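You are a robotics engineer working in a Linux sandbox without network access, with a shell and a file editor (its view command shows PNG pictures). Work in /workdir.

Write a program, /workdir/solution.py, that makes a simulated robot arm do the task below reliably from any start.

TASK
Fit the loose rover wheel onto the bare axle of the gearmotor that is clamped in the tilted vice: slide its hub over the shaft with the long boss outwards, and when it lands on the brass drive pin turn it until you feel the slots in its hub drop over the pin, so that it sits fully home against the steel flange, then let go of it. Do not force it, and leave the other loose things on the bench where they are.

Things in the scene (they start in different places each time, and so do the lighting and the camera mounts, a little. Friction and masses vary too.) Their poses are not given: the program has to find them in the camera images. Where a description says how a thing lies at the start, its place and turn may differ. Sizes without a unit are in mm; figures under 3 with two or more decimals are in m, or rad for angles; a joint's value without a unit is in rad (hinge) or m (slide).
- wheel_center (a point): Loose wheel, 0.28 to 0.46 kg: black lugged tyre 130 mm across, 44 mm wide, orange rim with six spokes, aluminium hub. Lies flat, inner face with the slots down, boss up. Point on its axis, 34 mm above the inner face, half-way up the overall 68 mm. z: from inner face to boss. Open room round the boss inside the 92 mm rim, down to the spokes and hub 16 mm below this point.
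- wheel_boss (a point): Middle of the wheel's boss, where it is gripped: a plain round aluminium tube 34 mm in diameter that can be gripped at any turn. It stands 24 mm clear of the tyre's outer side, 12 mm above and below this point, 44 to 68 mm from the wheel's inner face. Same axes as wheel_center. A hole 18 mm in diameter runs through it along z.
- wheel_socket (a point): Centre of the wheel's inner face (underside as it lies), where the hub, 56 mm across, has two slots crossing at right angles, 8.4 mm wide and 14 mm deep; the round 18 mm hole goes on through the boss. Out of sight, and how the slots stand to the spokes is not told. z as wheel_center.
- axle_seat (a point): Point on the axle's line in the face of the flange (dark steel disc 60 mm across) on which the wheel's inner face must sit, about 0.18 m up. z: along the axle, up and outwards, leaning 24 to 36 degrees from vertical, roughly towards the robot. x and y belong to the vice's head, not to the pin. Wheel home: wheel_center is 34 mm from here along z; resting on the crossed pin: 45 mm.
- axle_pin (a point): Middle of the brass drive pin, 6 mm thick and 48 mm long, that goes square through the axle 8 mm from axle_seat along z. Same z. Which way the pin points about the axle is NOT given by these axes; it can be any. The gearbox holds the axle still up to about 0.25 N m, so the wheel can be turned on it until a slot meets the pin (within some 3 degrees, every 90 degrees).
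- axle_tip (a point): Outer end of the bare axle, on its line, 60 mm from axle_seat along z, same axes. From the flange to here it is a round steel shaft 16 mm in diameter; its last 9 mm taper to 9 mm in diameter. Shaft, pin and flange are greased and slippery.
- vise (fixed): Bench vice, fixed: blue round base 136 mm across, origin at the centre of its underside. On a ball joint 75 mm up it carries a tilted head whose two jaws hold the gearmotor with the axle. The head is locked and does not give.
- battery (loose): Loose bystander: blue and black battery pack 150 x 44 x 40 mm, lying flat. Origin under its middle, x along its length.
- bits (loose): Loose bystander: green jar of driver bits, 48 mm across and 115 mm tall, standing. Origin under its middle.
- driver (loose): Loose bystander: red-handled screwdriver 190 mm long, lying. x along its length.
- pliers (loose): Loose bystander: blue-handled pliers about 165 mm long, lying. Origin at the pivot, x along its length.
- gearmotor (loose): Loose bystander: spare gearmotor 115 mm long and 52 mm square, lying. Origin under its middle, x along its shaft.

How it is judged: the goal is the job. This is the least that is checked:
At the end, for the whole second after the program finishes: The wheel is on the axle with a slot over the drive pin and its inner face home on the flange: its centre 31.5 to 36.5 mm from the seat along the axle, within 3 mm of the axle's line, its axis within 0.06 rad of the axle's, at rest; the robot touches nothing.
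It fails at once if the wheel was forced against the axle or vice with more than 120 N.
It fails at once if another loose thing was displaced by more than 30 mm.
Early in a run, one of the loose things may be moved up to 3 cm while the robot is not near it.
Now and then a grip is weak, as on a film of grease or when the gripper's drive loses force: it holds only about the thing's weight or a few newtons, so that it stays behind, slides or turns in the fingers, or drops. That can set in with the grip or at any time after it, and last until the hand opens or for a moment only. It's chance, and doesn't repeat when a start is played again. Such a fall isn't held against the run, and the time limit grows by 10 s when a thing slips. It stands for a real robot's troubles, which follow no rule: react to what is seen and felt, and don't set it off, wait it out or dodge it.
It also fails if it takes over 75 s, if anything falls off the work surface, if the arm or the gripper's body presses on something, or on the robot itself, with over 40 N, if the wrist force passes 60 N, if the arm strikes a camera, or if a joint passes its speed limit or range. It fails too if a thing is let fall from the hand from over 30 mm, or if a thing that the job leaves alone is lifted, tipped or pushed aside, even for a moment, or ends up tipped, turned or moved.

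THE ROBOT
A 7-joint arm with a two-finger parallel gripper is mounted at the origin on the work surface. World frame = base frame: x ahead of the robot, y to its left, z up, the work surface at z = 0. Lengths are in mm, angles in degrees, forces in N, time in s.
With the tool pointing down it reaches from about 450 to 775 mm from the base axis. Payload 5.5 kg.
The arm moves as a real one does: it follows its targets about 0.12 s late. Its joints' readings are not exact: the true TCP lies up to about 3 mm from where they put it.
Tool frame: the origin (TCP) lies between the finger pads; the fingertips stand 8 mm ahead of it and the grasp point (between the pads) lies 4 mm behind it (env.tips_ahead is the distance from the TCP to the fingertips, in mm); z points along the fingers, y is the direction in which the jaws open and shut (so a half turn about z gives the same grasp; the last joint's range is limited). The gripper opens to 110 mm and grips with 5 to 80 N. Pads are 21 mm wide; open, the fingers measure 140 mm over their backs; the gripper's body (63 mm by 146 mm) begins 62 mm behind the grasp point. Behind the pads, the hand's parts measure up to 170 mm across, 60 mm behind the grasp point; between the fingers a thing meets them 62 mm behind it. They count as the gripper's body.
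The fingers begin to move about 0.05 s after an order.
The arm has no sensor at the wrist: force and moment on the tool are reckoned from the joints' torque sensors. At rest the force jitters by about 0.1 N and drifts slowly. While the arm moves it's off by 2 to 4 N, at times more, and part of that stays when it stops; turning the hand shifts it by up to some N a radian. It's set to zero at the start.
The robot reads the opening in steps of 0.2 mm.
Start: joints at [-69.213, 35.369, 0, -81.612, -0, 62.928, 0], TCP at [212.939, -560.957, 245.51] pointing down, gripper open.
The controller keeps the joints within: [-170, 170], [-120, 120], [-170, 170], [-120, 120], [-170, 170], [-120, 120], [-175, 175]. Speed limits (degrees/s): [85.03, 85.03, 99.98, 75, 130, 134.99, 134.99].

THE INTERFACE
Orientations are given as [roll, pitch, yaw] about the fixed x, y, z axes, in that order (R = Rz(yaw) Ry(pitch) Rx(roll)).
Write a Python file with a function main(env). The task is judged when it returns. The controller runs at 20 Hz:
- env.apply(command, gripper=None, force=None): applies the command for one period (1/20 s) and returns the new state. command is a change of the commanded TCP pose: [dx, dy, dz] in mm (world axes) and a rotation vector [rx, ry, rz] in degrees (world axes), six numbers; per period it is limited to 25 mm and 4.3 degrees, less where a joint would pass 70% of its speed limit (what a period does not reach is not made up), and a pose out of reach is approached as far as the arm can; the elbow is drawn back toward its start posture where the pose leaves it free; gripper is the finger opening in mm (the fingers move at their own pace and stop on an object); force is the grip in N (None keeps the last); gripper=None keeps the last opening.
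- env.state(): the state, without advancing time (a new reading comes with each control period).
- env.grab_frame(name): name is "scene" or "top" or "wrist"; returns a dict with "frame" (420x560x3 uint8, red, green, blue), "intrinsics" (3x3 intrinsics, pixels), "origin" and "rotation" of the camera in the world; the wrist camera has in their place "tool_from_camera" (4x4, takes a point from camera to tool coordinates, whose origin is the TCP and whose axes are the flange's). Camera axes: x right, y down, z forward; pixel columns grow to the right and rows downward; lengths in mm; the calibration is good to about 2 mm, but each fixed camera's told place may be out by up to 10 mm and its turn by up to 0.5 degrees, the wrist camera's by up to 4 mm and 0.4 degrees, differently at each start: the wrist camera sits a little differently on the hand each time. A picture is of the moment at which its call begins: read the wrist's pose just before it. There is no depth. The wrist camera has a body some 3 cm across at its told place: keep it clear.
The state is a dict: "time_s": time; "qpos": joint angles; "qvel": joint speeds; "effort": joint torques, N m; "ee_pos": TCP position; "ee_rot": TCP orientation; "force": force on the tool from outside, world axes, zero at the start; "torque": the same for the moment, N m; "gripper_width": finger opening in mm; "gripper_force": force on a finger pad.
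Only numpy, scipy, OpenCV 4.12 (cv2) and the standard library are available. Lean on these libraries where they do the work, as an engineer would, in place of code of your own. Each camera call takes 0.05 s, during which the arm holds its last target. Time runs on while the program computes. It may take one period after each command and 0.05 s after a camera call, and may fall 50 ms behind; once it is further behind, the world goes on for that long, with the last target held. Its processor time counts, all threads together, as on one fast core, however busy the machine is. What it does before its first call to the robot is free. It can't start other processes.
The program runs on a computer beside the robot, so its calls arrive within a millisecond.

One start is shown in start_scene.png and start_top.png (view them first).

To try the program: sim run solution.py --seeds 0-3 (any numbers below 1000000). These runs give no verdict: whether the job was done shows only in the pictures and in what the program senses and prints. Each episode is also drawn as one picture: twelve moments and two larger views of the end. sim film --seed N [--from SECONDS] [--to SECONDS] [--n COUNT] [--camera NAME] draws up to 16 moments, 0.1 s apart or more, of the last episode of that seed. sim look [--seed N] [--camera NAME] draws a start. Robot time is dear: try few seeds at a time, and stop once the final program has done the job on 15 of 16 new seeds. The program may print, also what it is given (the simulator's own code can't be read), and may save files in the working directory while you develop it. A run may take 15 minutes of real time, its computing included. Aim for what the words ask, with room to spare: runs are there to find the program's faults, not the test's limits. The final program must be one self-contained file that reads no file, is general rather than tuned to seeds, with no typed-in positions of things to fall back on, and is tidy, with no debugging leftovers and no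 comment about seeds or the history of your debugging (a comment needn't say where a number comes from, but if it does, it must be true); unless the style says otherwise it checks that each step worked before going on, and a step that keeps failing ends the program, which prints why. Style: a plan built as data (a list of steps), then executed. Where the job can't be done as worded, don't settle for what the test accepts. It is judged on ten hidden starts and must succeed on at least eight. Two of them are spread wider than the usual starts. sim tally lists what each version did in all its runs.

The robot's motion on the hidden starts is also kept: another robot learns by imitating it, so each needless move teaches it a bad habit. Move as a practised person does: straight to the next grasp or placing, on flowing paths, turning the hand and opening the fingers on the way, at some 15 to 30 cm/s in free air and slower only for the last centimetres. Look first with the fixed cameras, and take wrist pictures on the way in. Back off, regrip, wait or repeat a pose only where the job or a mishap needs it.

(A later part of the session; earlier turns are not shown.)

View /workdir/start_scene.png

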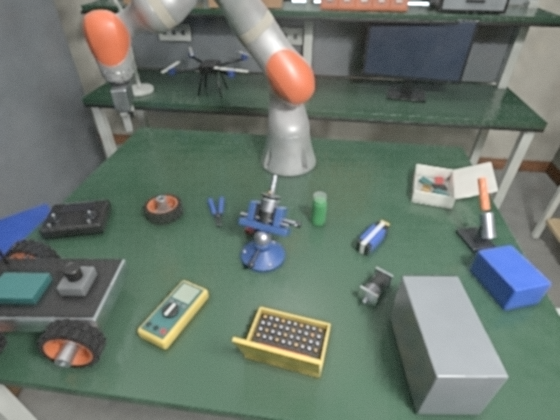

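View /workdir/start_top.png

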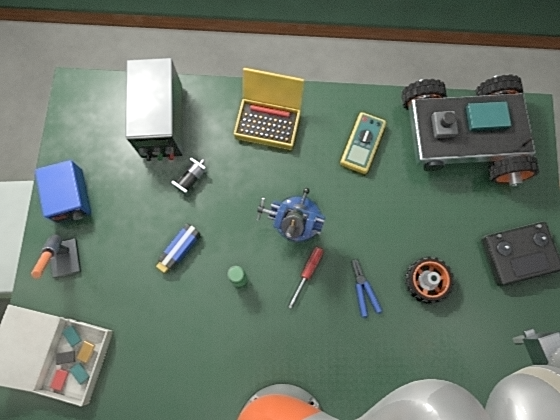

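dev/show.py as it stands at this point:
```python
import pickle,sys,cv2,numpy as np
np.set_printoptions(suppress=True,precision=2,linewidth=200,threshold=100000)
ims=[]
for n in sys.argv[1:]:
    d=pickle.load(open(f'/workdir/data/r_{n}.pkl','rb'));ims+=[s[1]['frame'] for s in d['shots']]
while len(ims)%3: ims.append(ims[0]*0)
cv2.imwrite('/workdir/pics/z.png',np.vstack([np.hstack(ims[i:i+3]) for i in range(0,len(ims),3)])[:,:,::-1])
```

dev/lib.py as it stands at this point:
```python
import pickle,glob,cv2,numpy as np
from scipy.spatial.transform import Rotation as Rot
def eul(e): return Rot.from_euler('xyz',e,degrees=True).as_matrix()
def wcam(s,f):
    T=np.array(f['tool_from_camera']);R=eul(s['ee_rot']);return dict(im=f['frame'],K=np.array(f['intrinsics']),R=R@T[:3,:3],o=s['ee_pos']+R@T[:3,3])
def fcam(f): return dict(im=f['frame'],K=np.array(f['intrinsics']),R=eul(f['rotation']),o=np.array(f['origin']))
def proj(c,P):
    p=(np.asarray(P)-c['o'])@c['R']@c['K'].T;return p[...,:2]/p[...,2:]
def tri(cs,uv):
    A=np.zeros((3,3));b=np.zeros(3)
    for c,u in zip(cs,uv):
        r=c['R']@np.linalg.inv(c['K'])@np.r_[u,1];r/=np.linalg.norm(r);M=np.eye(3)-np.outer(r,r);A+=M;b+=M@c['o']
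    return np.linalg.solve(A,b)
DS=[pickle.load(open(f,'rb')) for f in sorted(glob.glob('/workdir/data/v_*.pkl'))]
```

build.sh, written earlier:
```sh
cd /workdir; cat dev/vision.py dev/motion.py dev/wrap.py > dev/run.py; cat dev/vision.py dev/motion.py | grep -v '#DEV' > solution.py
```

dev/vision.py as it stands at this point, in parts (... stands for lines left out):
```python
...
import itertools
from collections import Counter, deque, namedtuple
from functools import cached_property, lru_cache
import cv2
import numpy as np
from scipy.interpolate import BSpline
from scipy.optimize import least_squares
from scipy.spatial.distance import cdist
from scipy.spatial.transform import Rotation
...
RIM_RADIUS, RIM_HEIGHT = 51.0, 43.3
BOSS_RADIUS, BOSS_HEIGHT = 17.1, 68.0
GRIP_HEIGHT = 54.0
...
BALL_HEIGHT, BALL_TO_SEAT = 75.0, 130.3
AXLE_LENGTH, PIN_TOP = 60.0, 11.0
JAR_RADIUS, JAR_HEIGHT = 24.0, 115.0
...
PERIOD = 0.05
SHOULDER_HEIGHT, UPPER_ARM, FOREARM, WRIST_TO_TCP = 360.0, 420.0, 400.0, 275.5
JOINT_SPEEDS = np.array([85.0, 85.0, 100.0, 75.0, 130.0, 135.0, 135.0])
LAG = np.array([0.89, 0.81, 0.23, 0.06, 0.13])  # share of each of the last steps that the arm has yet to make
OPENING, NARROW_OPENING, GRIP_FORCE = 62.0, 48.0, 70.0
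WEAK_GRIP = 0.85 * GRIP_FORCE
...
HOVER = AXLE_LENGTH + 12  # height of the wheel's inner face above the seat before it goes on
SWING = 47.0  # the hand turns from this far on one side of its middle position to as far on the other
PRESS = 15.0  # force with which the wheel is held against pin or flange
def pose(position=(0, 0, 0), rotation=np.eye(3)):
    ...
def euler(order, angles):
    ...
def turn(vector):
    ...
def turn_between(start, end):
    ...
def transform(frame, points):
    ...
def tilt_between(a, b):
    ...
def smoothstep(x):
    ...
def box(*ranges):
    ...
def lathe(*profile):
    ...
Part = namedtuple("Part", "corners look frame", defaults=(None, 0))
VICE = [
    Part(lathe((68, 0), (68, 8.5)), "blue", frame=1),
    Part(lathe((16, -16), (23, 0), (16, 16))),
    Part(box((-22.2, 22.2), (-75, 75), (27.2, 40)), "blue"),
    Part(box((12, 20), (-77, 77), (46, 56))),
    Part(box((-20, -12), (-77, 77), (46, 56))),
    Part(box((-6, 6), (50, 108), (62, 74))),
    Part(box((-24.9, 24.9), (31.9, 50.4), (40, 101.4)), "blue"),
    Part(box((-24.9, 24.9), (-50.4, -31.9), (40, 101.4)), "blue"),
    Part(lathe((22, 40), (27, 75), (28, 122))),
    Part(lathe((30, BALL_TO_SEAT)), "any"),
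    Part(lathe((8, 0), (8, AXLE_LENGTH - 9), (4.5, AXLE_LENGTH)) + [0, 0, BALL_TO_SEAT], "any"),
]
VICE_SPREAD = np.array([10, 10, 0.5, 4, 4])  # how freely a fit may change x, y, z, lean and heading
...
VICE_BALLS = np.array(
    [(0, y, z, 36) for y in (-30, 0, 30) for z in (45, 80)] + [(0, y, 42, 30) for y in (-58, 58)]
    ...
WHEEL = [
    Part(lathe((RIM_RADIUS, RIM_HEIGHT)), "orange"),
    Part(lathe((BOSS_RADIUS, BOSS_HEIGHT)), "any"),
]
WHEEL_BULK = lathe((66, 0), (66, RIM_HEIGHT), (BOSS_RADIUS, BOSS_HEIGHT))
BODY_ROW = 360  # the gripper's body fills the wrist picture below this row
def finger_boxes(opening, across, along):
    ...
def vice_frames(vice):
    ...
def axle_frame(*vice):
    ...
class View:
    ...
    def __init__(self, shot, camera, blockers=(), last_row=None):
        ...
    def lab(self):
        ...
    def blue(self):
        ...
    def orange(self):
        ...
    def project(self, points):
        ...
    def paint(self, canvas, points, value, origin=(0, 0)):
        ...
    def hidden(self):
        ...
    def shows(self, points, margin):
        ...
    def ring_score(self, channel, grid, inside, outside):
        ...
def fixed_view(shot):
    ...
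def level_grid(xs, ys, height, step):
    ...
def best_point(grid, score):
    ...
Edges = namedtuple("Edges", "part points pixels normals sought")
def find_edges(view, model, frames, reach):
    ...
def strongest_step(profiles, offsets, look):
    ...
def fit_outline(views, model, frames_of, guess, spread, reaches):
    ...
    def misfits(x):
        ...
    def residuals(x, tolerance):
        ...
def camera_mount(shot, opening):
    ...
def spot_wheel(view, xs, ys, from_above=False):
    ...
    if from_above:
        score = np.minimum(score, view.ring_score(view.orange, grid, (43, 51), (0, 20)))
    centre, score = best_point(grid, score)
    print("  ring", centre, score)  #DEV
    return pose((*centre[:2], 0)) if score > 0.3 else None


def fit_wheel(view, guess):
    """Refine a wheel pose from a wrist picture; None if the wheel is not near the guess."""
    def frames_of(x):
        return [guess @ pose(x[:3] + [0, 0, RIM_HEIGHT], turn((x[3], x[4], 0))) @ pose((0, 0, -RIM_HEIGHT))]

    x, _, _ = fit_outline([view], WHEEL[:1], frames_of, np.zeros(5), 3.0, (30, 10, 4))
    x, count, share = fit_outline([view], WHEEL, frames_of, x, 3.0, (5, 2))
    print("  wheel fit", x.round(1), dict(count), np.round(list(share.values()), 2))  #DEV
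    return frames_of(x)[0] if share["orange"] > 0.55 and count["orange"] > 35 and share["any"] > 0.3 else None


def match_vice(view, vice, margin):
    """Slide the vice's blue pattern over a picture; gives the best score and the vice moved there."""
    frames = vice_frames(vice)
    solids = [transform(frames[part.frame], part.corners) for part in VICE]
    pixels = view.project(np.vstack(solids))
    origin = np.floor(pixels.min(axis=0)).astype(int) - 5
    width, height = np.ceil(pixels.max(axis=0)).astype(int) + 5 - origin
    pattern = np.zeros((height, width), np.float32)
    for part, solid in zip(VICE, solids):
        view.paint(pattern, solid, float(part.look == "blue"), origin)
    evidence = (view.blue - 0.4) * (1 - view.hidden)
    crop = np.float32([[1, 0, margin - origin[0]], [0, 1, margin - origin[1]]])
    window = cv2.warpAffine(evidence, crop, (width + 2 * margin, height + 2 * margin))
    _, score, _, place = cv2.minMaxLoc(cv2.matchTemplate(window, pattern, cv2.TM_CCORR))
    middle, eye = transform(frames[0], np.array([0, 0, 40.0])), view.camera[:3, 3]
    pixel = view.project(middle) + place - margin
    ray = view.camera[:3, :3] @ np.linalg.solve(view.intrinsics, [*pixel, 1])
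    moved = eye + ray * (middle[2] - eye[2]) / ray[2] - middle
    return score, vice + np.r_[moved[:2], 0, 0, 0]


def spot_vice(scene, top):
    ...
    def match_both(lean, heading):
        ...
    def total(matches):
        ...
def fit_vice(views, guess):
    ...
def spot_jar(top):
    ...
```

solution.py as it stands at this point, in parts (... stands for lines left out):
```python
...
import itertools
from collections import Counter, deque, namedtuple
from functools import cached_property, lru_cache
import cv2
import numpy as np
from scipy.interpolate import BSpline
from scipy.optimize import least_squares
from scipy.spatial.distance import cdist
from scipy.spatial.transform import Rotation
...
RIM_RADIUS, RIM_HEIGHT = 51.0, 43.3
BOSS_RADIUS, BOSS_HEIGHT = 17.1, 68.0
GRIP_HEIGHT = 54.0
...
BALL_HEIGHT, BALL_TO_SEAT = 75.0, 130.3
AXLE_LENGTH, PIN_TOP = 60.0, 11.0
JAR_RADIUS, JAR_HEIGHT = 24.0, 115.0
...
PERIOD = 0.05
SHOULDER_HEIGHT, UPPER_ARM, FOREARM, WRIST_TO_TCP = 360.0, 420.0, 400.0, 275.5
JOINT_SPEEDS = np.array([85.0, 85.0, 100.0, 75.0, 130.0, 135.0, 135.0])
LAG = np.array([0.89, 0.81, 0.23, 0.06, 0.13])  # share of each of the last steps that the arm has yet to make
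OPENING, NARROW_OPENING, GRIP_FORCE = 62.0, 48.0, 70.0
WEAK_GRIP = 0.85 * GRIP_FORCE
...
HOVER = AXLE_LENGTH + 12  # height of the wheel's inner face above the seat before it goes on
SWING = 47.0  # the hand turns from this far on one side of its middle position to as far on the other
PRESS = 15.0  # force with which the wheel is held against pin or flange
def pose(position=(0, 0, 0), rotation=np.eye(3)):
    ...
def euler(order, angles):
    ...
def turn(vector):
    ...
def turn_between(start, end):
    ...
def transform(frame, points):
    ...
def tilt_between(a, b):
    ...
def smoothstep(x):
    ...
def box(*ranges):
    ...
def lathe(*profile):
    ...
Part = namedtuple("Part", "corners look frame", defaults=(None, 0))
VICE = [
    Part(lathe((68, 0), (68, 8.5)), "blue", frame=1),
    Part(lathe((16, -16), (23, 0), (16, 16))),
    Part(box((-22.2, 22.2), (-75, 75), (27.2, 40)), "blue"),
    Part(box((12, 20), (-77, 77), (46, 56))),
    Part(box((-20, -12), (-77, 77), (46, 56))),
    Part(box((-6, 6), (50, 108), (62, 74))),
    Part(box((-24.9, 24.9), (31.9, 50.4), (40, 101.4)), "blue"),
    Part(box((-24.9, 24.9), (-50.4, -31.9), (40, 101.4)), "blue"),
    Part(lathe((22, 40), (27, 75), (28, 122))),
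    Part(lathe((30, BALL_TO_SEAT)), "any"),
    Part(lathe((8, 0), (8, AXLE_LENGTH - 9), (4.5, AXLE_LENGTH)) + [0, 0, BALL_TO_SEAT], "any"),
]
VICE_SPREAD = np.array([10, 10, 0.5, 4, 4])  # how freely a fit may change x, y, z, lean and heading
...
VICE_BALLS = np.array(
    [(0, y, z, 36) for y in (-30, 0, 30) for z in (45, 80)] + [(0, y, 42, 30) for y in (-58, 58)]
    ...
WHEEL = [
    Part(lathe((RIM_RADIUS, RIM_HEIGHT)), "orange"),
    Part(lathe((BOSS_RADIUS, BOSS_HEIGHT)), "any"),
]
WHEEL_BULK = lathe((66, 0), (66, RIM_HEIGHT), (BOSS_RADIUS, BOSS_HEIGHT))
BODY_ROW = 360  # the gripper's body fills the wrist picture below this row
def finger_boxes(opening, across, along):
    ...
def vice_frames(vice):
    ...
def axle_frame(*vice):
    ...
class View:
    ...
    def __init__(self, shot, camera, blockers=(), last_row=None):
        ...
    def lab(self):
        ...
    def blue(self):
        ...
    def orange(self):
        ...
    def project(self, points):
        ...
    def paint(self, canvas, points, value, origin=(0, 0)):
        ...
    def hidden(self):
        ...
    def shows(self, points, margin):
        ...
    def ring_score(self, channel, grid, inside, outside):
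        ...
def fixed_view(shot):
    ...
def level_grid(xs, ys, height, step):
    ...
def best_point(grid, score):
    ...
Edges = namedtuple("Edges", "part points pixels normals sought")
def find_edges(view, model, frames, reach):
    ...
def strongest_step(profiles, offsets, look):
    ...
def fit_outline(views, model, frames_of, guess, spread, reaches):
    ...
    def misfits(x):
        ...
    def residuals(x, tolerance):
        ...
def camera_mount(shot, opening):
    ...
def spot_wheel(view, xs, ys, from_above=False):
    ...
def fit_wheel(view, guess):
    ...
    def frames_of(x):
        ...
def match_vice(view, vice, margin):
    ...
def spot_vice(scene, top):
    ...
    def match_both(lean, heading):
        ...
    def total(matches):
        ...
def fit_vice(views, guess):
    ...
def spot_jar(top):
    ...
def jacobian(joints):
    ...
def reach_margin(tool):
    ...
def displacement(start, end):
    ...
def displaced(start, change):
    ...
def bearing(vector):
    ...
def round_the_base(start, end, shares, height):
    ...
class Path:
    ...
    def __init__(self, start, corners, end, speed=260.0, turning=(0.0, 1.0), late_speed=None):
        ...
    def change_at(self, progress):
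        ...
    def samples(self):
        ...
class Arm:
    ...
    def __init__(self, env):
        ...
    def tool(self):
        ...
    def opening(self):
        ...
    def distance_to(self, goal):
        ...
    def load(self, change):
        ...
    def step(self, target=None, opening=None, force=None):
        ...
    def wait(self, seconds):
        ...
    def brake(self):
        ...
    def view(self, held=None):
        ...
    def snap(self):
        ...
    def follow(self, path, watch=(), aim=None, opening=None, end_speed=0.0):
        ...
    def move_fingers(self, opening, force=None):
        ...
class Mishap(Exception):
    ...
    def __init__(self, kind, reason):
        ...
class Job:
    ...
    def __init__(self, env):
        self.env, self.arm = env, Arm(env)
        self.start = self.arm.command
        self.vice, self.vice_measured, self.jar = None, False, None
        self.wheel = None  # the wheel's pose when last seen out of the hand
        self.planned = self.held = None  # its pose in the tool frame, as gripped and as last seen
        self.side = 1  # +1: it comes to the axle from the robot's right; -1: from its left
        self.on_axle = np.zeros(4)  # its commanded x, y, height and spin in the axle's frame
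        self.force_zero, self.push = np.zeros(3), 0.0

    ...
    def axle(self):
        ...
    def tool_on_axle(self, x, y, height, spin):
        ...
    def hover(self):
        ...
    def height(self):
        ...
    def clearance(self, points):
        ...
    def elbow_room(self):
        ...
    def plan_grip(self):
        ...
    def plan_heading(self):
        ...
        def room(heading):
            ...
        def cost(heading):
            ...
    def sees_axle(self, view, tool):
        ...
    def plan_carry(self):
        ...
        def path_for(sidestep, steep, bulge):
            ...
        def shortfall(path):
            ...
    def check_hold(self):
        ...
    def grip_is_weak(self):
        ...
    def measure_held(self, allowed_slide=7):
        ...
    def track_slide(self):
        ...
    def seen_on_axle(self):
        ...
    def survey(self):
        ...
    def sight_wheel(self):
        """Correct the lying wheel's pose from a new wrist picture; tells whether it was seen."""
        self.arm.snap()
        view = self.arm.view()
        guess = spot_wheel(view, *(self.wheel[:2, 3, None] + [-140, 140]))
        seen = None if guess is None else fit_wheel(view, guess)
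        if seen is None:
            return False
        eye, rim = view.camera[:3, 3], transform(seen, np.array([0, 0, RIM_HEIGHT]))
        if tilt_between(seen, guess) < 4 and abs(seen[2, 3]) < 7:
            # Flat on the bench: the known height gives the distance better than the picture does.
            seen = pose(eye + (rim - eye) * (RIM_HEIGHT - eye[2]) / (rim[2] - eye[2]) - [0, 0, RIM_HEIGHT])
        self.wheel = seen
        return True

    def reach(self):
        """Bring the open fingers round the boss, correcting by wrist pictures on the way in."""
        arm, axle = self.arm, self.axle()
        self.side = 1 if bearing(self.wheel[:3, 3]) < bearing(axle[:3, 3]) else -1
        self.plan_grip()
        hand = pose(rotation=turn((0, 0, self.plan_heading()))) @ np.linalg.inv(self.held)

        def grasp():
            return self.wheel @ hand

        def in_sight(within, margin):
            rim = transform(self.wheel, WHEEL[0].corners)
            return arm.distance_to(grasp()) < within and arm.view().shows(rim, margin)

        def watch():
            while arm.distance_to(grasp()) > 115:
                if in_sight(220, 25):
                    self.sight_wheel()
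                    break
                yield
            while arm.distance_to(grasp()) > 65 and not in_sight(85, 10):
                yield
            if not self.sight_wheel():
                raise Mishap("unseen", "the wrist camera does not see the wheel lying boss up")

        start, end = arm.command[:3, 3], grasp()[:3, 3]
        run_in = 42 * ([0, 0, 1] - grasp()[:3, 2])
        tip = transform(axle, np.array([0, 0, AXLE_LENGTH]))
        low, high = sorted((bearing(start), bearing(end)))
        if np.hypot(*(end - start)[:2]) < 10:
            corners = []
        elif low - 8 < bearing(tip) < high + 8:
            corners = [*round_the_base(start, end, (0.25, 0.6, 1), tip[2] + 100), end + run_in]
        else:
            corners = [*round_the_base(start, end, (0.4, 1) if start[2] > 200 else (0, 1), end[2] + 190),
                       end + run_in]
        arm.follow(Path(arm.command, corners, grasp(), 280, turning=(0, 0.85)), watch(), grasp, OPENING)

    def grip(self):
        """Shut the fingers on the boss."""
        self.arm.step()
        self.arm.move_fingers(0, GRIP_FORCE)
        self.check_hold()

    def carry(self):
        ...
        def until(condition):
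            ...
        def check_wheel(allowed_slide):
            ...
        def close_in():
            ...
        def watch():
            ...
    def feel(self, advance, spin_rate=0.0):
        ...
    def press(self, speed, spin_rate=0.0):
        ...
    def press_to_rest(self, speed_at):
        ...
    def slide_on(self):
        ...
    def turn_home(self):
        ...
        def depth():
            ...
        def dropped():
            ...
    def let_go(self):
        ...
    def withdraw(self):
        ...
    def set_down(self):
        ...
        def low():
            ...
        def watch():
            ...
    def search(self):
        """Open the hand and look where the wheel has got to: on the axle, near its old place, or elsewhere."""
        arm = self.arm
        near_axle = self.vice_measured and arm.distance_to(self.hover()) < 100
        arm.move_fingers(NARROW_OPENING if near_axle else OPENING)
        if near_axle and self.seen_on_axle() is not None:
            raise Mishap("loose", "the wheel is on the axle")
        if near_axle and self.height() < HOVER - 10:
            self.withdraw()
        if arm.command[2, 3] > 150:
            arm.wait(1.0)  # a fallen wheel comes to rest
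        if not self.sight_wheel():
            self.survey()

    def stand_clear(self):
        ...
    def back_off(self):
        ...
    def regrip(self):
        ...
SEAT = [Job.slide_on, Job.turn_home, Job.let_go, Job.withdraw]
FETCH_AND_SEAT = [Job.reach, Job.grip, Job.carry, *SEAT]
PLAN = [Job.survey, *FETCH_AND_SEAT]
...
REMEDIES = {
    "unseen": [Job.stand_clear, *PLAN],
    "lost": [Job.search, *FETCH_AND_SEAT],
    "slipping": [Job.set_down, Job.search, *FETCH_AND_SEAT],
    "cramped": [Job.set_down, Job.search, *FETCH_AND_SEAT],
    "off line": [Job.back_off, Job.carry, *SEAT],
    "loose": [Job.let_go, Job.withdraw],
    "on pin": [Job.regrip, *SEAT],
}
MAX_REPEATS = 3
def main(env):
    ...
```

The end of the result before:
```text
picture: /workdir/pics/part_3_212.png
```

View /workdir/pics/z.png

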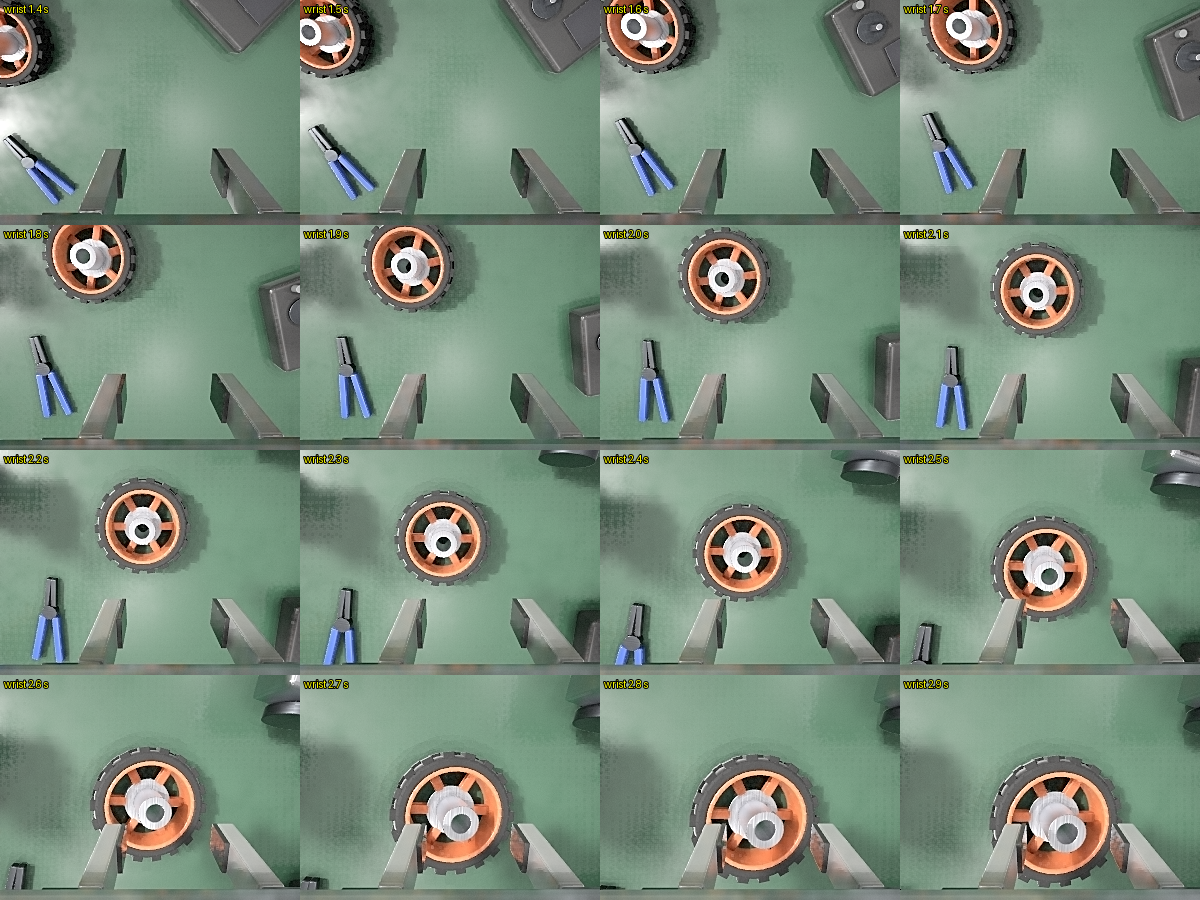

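```bash
cd /workdir; sim run dev/run.py --seeds 212 | tee /tmp/o | head -40; n=$(grep -o 'r_[-0-9_]*' /tmp/o | head -1 | cut -c3-); cd dev; python3 show.py $n; python3 - <<'E'
import pickle,glob,numpy as np
np.set_printoptions(suppress=True,precision=1)
for f in sorted(glob.glob('../data/r_*')):
    d=pickle.load(open(f,'rb'));print(f,(d['mount']-d['shots'][0][1]['tool_from_camera'])[:3,3])
E
```

View /workdir/pics/z.png

```text
seed 212: ran (23.53 s, 0.18 s of it while the program computed)
  peaks (forces smoothed over 0.04 s; joint_speed as a share of its limit): {'wrist_N': 5.88, 'joint_speed': 0.56}
  printed:
    survey 0.12
      ring [ 620.  -294.    43.3] 0.8553619
      jar [472. 142. 115.] 3.043111
      survey [627.1   1.2   0.   25.6  12.1] [ 620. -294.]
    reach 0.33
      lean 0
      heading 20 19 1
      ring [ 622.  -290.    43.3] 0.9746279
      wheel fit [ -2.    0.1  12.3  -7.3 -11.1] {'any': 28, 'orange': 150} [0.52 1.  ]
      ring [ 620.24611591 -291.45326267   43.3       ] 0.9493007
      wheel fit [ 1.8 -0.3  1.3  3.2  8.2] {'any': 17, 'orange': 150} [0.29 1.  ]
    reach: the wrist camera does not see the wheel lying boss up
    stand_clear 2.93
    survey 6.68
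      ring [ 636.  -286.    43.3] 0.84503055
      jar [472. 142. 115.] 2.9407701
      survey [627.1   1.2   0.   25.6  12.1] [ 636. -286.]
    reach 6.73
      lean 0
      heading 21 20 1
      ring [ 638.  -280.    43.3] 0.9768812
      wheel fit [ -1.2  -0.6  12.4  -7.  -11.8] {'any': 20, 'orange': 150} [0.36 1.  ]
      ring [ 637.66764722 -281.85373364   43.3       ] 0.9571874
      wheel fit [ 2.1 -0.5  3.4  5.8  9. ] {'any': 15, 'orange': 150} [0.26 1.  ]
    reach: the wrist camera does not see the wheel lying boss up
    stand_clear 9.33
    survey 13.13
      ring [ 636.  -286.    43.3] 0.84466
      jar [472. 142. 115.] 2.9444196
      survey [627.1   1.2   0.   25.6  12.1] [ 636. -286.]
    reach 13.18
      lean 0
      heading 21 20 1
      ring [ 638.  -280.    43.3] 0.9774327
      wheel fit [ -1.2  -0.7  12.3  -6.7 -11.9] {'any': 24, 'orange': 150} [0.44 1.  ]
      ring [ 637.68563656 -281.6744464    43.3       ] 0.957692
      wheel fit [ 1.9 -0.6  3.   5.   8.7] {'any': 16, 'orange': 150} [0.28 1.  ]
../data/r_574_-12.pkl [ 0.7 -0.2 -5.7]
../data/r_575_-9.pkl [ 0.7 -0.2 -5.7]
../data/r_586_94.pkl [ 2.2 -2.7 -3.6]
../data/r_597_-76.pkl [-2.5  1.3 -1.3]
../data/r_599_-107.pkl [-3.9  1.5 -3.1]
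../data/r_611_51.pkl [-0.7  1.5  0.7]
../data/r_612_27.pkl [-2.6 -2.1 -1.7]
../data/r_613_37.pkl [-0.5  0.4 -0.4]
../data/r_621_86.pkl [-0.7  2.4 -0.3]
../data/r_623_76.pkl [-1.8 -1.  -1.2]
../data/r_627_1.pkl [-4.5 -1.8 -0.8]
../data/r_630_42.pkl [-0.7  2.  -1.1]
../data/r_631_42.pkl [-0.7  2.  -1.1]
../data/r_634_35.pkl [-0.7  0.5 -0.7]
../data/r_641_-63.pkl [ 1.9  1.3 -3.8]
../data/r_651_139.pkl [-0.2 -3.3  0.4]
../data/r_652_-104.pkl [-3.  -0.3 -0. ]
../data/r_652_139.pkl [-0.2 -3.3  0.4]
../data/r_660_-98.pkl [-2.2  1.  -3.3]
../data/r_661_73.pkl [-2.9  1.6 -1. ]
../data/r_662_-64.pkl [-1.6  0.7  1.4]
../data/r_662_26.pkl [-2.2 -2.4 -1.6]
../data/r_667_19.pkl [-2.2 -2.4 -1.6]
../data/r_676_100.pkl [ 0.6  0.5 -1.1]
../data/r_686_155.pkl [-0.8 -0.7 -1. ]
../data/r_698_-56.pkl [-3.6  1.  -2.3]
../data/r_698_81.pkl [ 0.5 -0.   0.1]
../data/r_704_-12.pkl [-3.2 -2.2 -4.1]
../data/r_707_-21.pkl [ 0.   0.3 -5.2]
```

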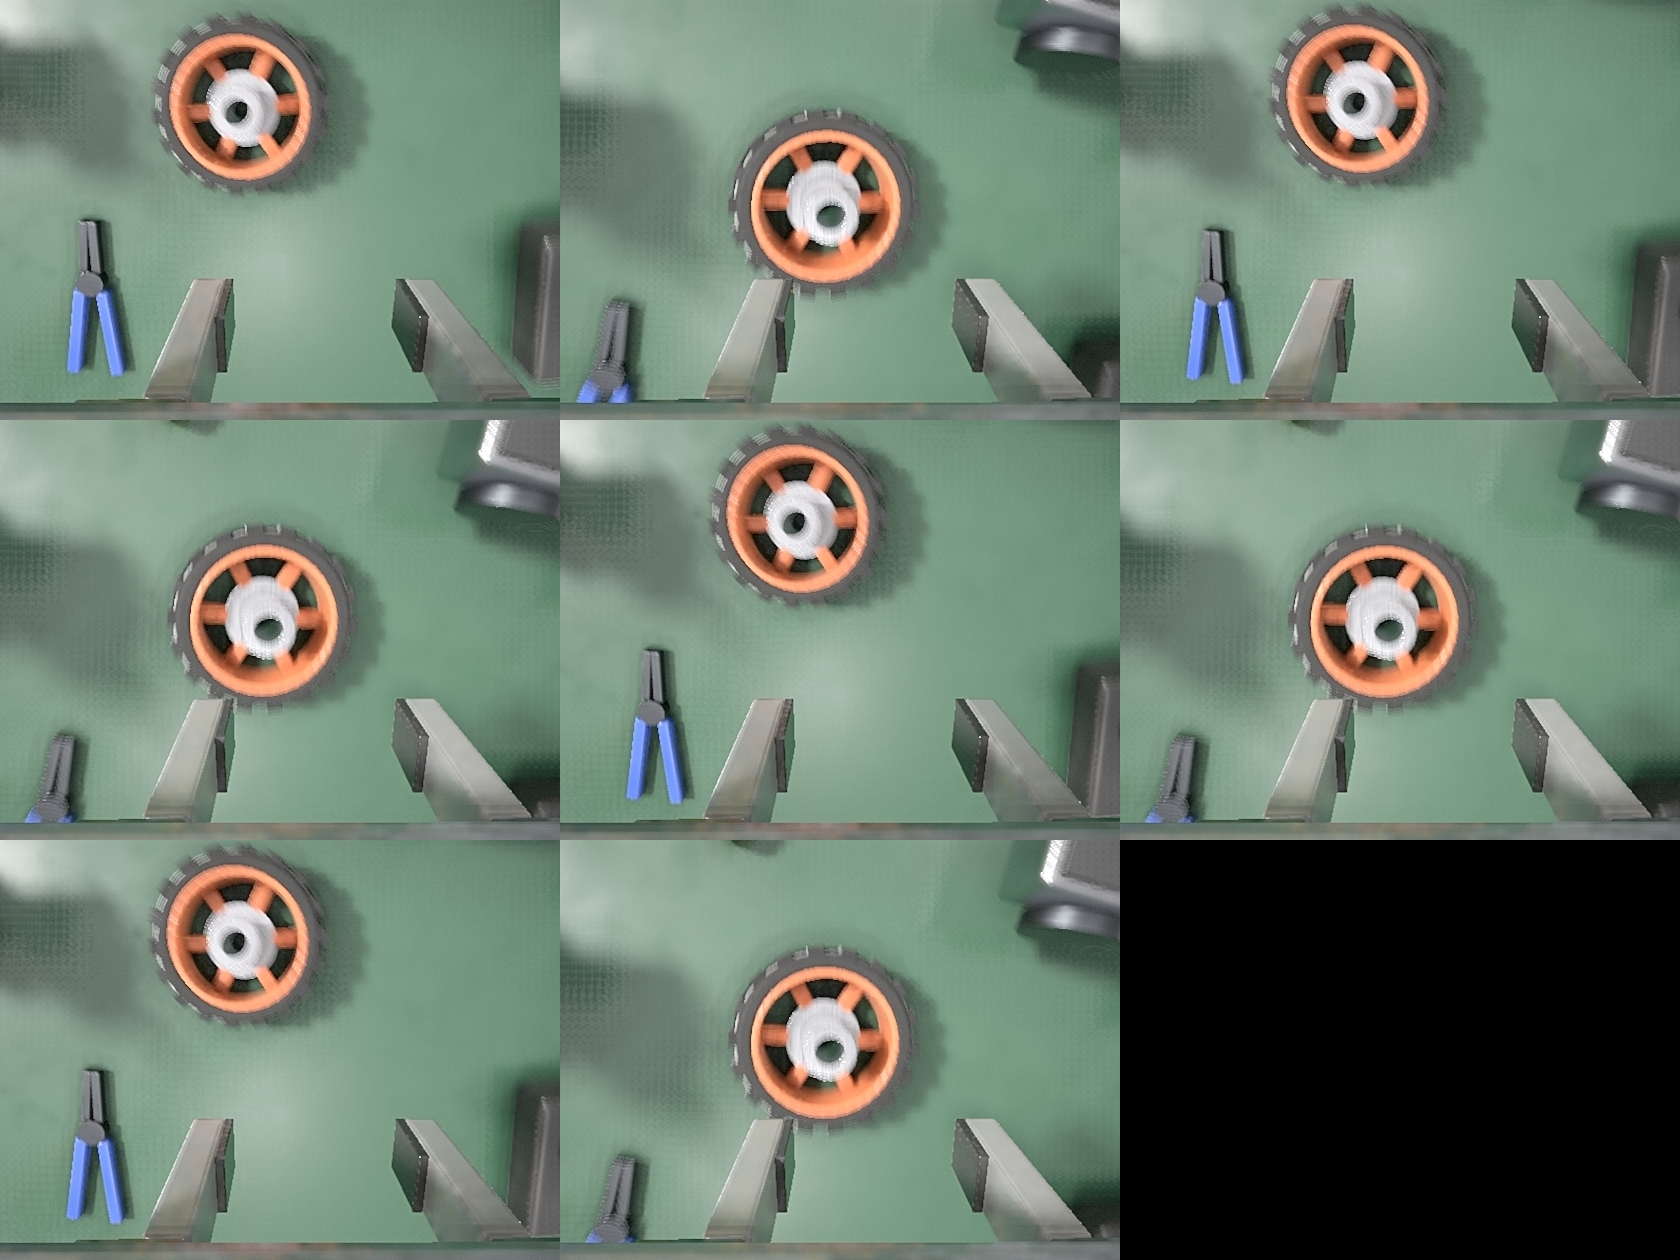

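```bash
cd /workdir; python3 - <<'E'
def rep(a,b):
    global s
    assert a in s,a
    s=s.replace(a,b)
s=open('dev/vision.py').read()
i=s.index("def fit_wheel");j=s.index("def match_vice")
s=s[:i]+'''def fit_wheel(view, guess, may_tilt=True, boss_share=0.3):
    """Refine a wheel pose from a wrist picture; None unless the rim, and the given share of the
    boss's end, are found near the guess."""
    def frames_of(x):
        return [guess @ pose(x[:3] + [0, 0, RIM_HEIGHT], turn((x[3], x[4], 0))) @ pose((0, 0, -RIM_HEIGHT))]

    spread = np.array([3.0] * 3 + [3.0 if may_tilt else 0.01] * 2)
    x, _, _ = fit_outline([view], WHEEL[:1], frames_of, np.zeros(5), spread, (30, 10, 4))
    x, count, share = fit_outline([view], WHEEL, frames_of, x, spread, (5, 2))
    print("  wheel fit", x.round(1), dict(count), np.round(list(share.values()), 2))  #DEV
    found = share["orange"] > 0.5 and count["orange"] > 35 and share["any"] >= boss_share
    return frames_of(x)[0] if found else None


def locate_wheel(view, near, may_lean):
    """Pose of a wheel that lies boss up near an earlier pose, from a wrist picture, or None."""
    guess = spot_wheel(view, *(near[:2, 3, None] + [-140, 140]))
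    if guess is None:
        return None
    seen = fit_wheel(view, guess, boss_share=0.7) if may_lean else None
    if seen is not None and (tilt_between(seen, guess) > 4 or seen[2, 3] > 7):
        return seen
    seen = fit_wheel(view, guess, may_tilt=False, boss_share=0)
    if seen is None or abs(seen[2, 3]) > 16:
        return None
    # Flat on the bench: the known height gives the distance better than the picture does.
    eye, rim = view.camera[:3, 3], transform(seen, np.array([0, 0, RIM_HEIGHT]))
    return pose(eye + (rim - eye) * (RIM_HEIGHT - eye[2]) / (rim[2] - eye[2]) - [0, 0, RIM_HEIGHT])


'''+s[j:]
open('dev/vision.py','w').write(s)
s=open('dev/motion.py').read()
i=s.index("        view = self.arm.view()\n        guess = spot_wheel");j=s.index("    def reach(")
s=s[:i]+'''        seen = locate_wheel(self.arm.view(), self.wheel, may_lean=self.handled)
        if seen is not None:
            self.wheel = seen
        return seen is not None

'''+s[j:]
rep("        self.planned = self.held = None","        self.handled = False  # whether it may have fallen onto something since the start\n        self.planned = self.held = None")
rep('''        self.arm.step()
        self.arm.move_fingers(0''','''        self.handled = True
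        self.arm.step()
        self.arm.move_fingers(0''')
open('dev/motion.py','w').write(s)
E
sh dev/build.sh; cd dev; cat > t8.py <<'E'
from lib import *
import vision as V,io,contextlib
np.set_printoptions(suppress=True,precision=1,linewidth=200)
for f in sorted(glob.glob('../data/r_*')):
    d=pickle.load(open(f,'rb'));o=[]
    g=[s['ee_pos'] for c,s in d['log'] if s['ee_pos'][2]<130]
    for s,sh in d['shots'][:2]:
        if s['gripper_width']<55:continue
        T=V.pose(s['ee_pos'],eul(s['ee_rot']));v=V.View(sh,T@d['mount'],[V.transform(T,b) for b in V.finger_boxes(62,(0,16),(-60,8))],360)
        b=io.StringIO()
        with contextlib.redirect_stdout(b): w2=V.locate_wheel(v,V.pose(g[0]),True);w=V.locate_wheel(v,V.pose(g[0]),False)
        L=b.getvalue().splitlines()[-1];o.append((None if w is None else str(w[:2,3]),None if w2 is None else round(V.tilt_between(w2,np.eye(4))),L.split('[')[1].split()[2],L.split('}')[-1]))
    print(f[10:-4],*o)
E
python3 t8.py
```

```text
574_-12 ('[345.  219.1]', 0, '-2.6', ' [1. 1.]') ('[344.6 218.7]', 0, '-1.4', ' [1. 1.]')
575_-9 ('[345.  219.1]', 0, '-2.6', ' [1. 1.]') ('[345.6 218.2]', 0, '-4.', ' [1. 1.]')
586_94 ('[444.1 379.6]', 0, '-3.7', ' [1. 1.]') ('[443.1 378.9]', 0, '-2.2', ' [1. 1.]')
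597_-76 ('[477.3 225.3]', 0, '-3.2', ' [1. 1.]') ('[476.1 224.9]', 0, '-2.3', ' [1. 1.]')
599_-107 ('[ 433.3 -289.5]', 0, '6.4', ' [0.7 0.7]') ('[ 434.1 -290.8]', 0, '-1.1', ' [0.6 0.9]')
611_51 ('[553.3 261.5]', 0, '-2.2', ' [1. 1.]')
612_27 ('[580.7 426.4]', 0, '-1.5', ' [1. 1.]') ('[579.4 425.3]', 0, '-1.7', ' [0.9 1. ]')
613_37 ('[542.1 379.7]', 0, '-2.1', ' [0.9 1. ]') ('[541.2 378.7]', 0, '-1.8', ' [0.9 1. ]')
621_86 ('[ 496.3 -373.5]', 0, '-3.3', ' [0.9 1. ]') ('[ 495.  -372.5]', 0, '-2.', ' [0.9 1. ]')
623_76 ('[532.  441.7]', 0, '-3.8', ' [1. 1.]') ('[531.2 441.3]', 0, '-2.2', ' [1. 1.]')
627_1 ('[ 620.1 -289.3]', 0, '7.9', ' [0.7 0.6]') ('[ 620.3 -291.7]', 0, '2.', ' [0.6 0.6]')
630_42 ('[582.4 214.3]', 0, '-2.8', ' [0.8 1. ]') ('[581.7 213.5]', 0, '-2.6', ' [1. 1.]')
631_42 ('[582.3 215. ]', 0, '-2.2', ' [0.6 1. ]') ('[581.5 213.5]', 0, '-2.6', ' [0.9 1. ]')
634_35 ('[ 378.3 -226.9]', 0, '-3.3', ' [1. 1.]') ('[ 376.3 -251. ]', 0, '-2.', ' [1. 1.]')
641_-63 ('[ 557.8 -395.8]', 0, '-2.5', ' [0.9 1. ]') ('[ 556.7 -395.3]', 0, '-1.7', ' [1. 1.]')
651_139 ('[532.  483.9]', 0, '2.8', ' [0.6 0.9]') ('[532.6 481. ]', 0, '-2.9', ' [0.9 1. ]')
652_-104 ('[343.1 387.6]', 0, '-2.8', ' [1. 1.]') ('[342.3 387.3]', 0, '-2.2', ' [1. 1.]')
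652_139 ('[532.  484.2]', 0, '4.1', ' [0.6 0.9]') ('[532.6 481.1]', 0, '-2.9', ' [0.9 1. ]')
660_-98 ('[ 430.3 -211.2]', 0, '-3.6', ' [1. 1.]') ('[ 429.4 -210.7]', 0, '-2.5', ' [0.9 1. ]')
661_73 ('[ 468.  -305.3]', 0, '-2.6', ' [0.9 1. ]') ('[ 467.5 -305.6]', 0, '-1.8', ' [1. 1.]')
662_-64 ('[406.7 421.2]', 0, '-2.5', ' [0.9 1. ]') ('[406.1 420.9]', 0, '-1.8', ' [1. 1.]')
662_26 ('[ 624.6 -338.3]', 0, '-1.6', ' [0.9 1. ]') ('[ 647.1 -348.8]', 0, '-1.3', ' [1. 1.]')
667_19 ('[ 624.4 -337.8]', 0, '-2.4', ' [0.8 1. ]') ('[ 623.5 -338. ]', 0, '-1.7', ' [1. 1.]')
676_100 ('[575.2 380.1]', 0, '-2.8', ' [1. 1.]') ('[574.4 380.1]', 0, '-1.9', ' [0.9 1. ]')
686_155 ('[459.1 400. ]', 0, '-2.5', ' [1. 1.]') ('[458.9 399.6]', 0, '-2.1', ' [1. 1.]')
698_-56 ('[ 499.8 -306.5]', 0, '-1.7', ' [0.9 1. ]') ('[ 498.6 -306.4]', 0, '-2.4', ' [1. 1.]')
698_81 ('[377.5 275.9]', 0, '-1.8', ' [0.9 1. ]') ('[376.6 275. ]', 0, '-1.6', ' [1. 1.]')
704_-12 ('[508.2 224.9]', 0, '-2.5', ' [0.8 1. ]') ('[507.4 224.2]', 0, '-2.', ' [0.9 1. ]')
707_-21 ('[ 582.5 -318.6]', 0, '-2.9', ' [0.8 1. ]') ('[ 581.8 -318.8]', 0, '-2.2', ' [0.9 1. ]')
```

```bash
cd /workdir; python3 - <<'E'
def rep(a,b):
    global s
    assert a in s,a
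    s=s.replace(a,b)
s=open('dev/vision.py').read()
rep('share["orange"] > 0.5 and','share["orange"] > (0.5 if may_tilt else 0.3) and')
open('dev/vision.py','w').write(s)
s=open('dev/motion.py').read()
rep('''            if not self.sight_wheel():
                raise Mishap("unseen", "the wrist camera does not see the wheel lying boss up")
''','''            expected = self.wheel
            if not self.sight_wheel():
                raise Mishap("unseen", "the wrist camera does not see the wheel lying boss up")
            if np.linalg.norm(self.wheel[:2, 3] - expected[:2, 3]) > 8:
                # It has been moved: make sure that it has come to rest.
                while arm.distance_to(grasp()) > 55:
                    yield
                self.sight_wheel()
''')
rep('''        arm.follow(Path(arm.command, corners, grasp(), 280, turning=(0, 0.85)), watch(), grasp, OPENING)''','''        path = Path(arm.command, corners, grasp(), 280, turning=(0, 0.85), late_speed=210)
        arm.follow(path, watch(), grasp, OPENING)''')
open('dev/motion.py','w').write(s)
E
sh dev/build.sh; awk 'length>120' solution.py; sim run solution.py --seeds 212 | grep -v drawn;  sim run solution.py --seeds 300-307 | grep -v drawn
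```

```text
seed 212: ran (15.31 s, 0.16 s of it while the program computed)
  peaks (forces smoothed over 0.04 s; joint_speed as a share of its limit): {'wrist_N': 19.82, 'joint_speed': 0.41}
  printed:
    The wheel is home: its inner face is seen -1.2 mm from the flange.
1 run
seed 300: ran (14.85 s, 0.15 s of it while the program computed)
  peaks (forces smoothed over 0.04 s; joint_speed as a share of its limit): {'wrist_N': 24.81, 'joint_speed': 0.36}
  printed:
    The wheel is home: its inner face is seen +1.6 mm from the flange.
seed 301: ran (16.22 s, 0.17 s of it while the program computed)
  peaks (forces smoothed over 0.04 s; joint_speed as a share of its limit): {'wrist_N': 15.0, 'joint_speed': 0.31}
  printed:
    The wheel is home: its inner face is seen -1.3 mm from the flange.
seed 302: ran (14.42 s, 0.17 s of it while the program computed)
  peaks (forces smoothed over 0.04 s; joint_speed as a share of its limit): {'wrist_N': 19.85, 'joint_speed': 0.43}
  printed:
    The wheel is home: its inner face is seen -0.1 mm from the flange.
seed 303: ran (15.47 s, 0.17 s of it while the program computed)
  peaks (forces smoothed over 0.04 s; joint_speed as a share of its limit): {'wrist_N': 23.76, 'joint_speed': 0.34}
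  printed:
    carry: the grip has lost force
    set_down: the fingers are 5 mm apart, not on the boss
    The wheel is home: its inner face is seen +1.5 mm from the flange.
seed 304: ran (16.77 s, 0.23 s of it while the program computed)
  peaks (forces smoothed over 0.04 s; joint_speed as a share of its limit): {'wrist_N': 18.88, 'joint_speed': 0.3}
  printed:
    The wheel is home: its inner face is seen -1.8 mm from the flange.
seed 305: ran (17.55 s, 0.15 s of it while the program computed)
  peaks (forces smoothed over 0.04 s; joint_speed as a share of its limit): {'wrist_N': 15.07, 'joint_speed': 0.39}
  printed:
    The wheel is home: its inner face is seen -0.8 mm from the flange.
seed 306: ran (17.55 s, 0.15 s of it while the program computed)
  peaks (forces smoothed over 0.04 s; joint_speed as a share of its limit): {'wrist_N': 22.41, 'joint_speed': 0.34}
  printed:
    The wheel is home: its inner face is seen -1.8 mm from the flange.
seed 307: ran (14.4 s, 0.15 s of it while the program computed)
  peaks (forces smoothed over 0.04 s; joint_speed as a share of its limit): {'wrist_N': 5.02, 'joint_speed': 0.42}
  printed:
    carry: the wheel has moved in the fingers
    carry: the wheel has moved in the fingers
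    carry: the wheel has moved in the fingers
    carry: the wheel has moved in the fingers
    Giving up: the wheel has moved in the fingers
8 run
```

```bash
cd /workdir; sim run dev/run.py --seeds 307 | tee /tmp/o | head -50; n=$(grep -o 'r_[-0-9_]*' /tmp/o | head -1 | cut -c3-); cd dev; python3 show.py $n; python3 -c "
import cv2;im=cv2.imread('/workdir/pics/z.png');cv2.imwrite('/workdir/pics/z.png',im[:840])"
```

View /workdir/pics/z.png

```text
seed 307: ran (14.4 s, 0.15 s of it while the program computed)
  peaks (forces smoothed over 0.04 s; joint_speed as a share of its limit): {'wrist_N': 5.02, 'joint_speed': 0.42}
  printed:
    survey 0.12
      ring [560.  370.   43.3] 0.8693119
      jar [445. 103. 115.] 2.7117805
      survey [612.7  -7.9  -0.   27.6  18.2] [560. 370.]
    reach 0.3
      lean 2
      heading -17 -19 2
      ring [548.  326.   43.3] 0.8774434
      wheel fit [-3.2  1.6 -5.9 -0.  -0. ] {'any': 37, 'orange': 108} [0.95 1.  ]
      ring [546.4620277 327.0769806  43.3      ] 0.8524904
      wheel fit [-2.4  0.4 -5.2  0.  -0. ] {'any': 54, 'orange': 149} [0.92 0.99]
    grip 5.6
    carry 5.9
      shape (0, 0, 0) 1 0
      wheel fit [-2.2 -4.7 -3.7  0.3 -0.2] {'any': 46, 'orange': 94} [0.98 0.99]
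      held 6.15 [ 2.1 -4.8  3.8] 0.4 70
    carry: the wheel has moved in the fingers
    set_down 6.5
      wheel fit [ 0.  0. -0.  0. -0.] {'any': 46, 'orange': 94} [0.98 0.99]
      held 6.5 [ 2.1 -4.8  3.8] 0.4 70
    search 7.15
      ring [547.84410474 329.22781478  43.3       ] 0.58307713
      wheel fit [-2.7 -1.7 -3.6  0.3 -0.4] {'any': 93, 'orange': 77} [1.   0.96]
      wheel fit [-2.8 -1.8 -3.6  0.  -0. ] {'any': 92, 'orange': 77} [0.99 0.96]
    reach 7.55
      lean 2
      heading -19 -21 2
      ring [549.17028578 327.36009082  43.3       ] 0.58141327
      wheel fit [-4.   0.1 -3.6  0.3 -0.4] {'any': 93, 'orange': 77} [1.   0.96]
      wheel fit [-4.1  0.1 -3.6  0.  -0. ] {'any': 92, 'orange': 77} [0.99 0.96]
    grip 7.8
    carry 8.1
      shape (0, 0, 0) 1 0
      wheel fit [-2.1 -4.7 -3.9  0.3 -0.3] {'any': 45, 'orange': 94} [0.96 0.99]
      held 8.35 [ 2.1 -4.7  3.9] 0.5 70
    carry: the wheel has moved in the fingers
    set_down 8.7
      wheel fit [ 0.  0. -0.  0. -0.] {'any': 45, 'orange': 94} [0.96 0.99]
      held 8.7 [ 2.  -4.7  3.9] 0.5 70
    search 9.35
      ring [549.17403238 329.35655385  43.3       ] 0.58724743
      wheel fit [-2.7 -1.5 -3.6  0.3 -0.4] {'any': 91, 'orange': 78} [0.98 0.96]
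      wheel fit [-2.8 -1.6 -3.6  0.  -0. ] {'any': 90, 'orange': 76} [0.97 0.94]
    reach 9.75
      lean 2
      heading -19 -21 2
      ring [550.46779669 327.58447507  43.3       ] 0.58098733
```

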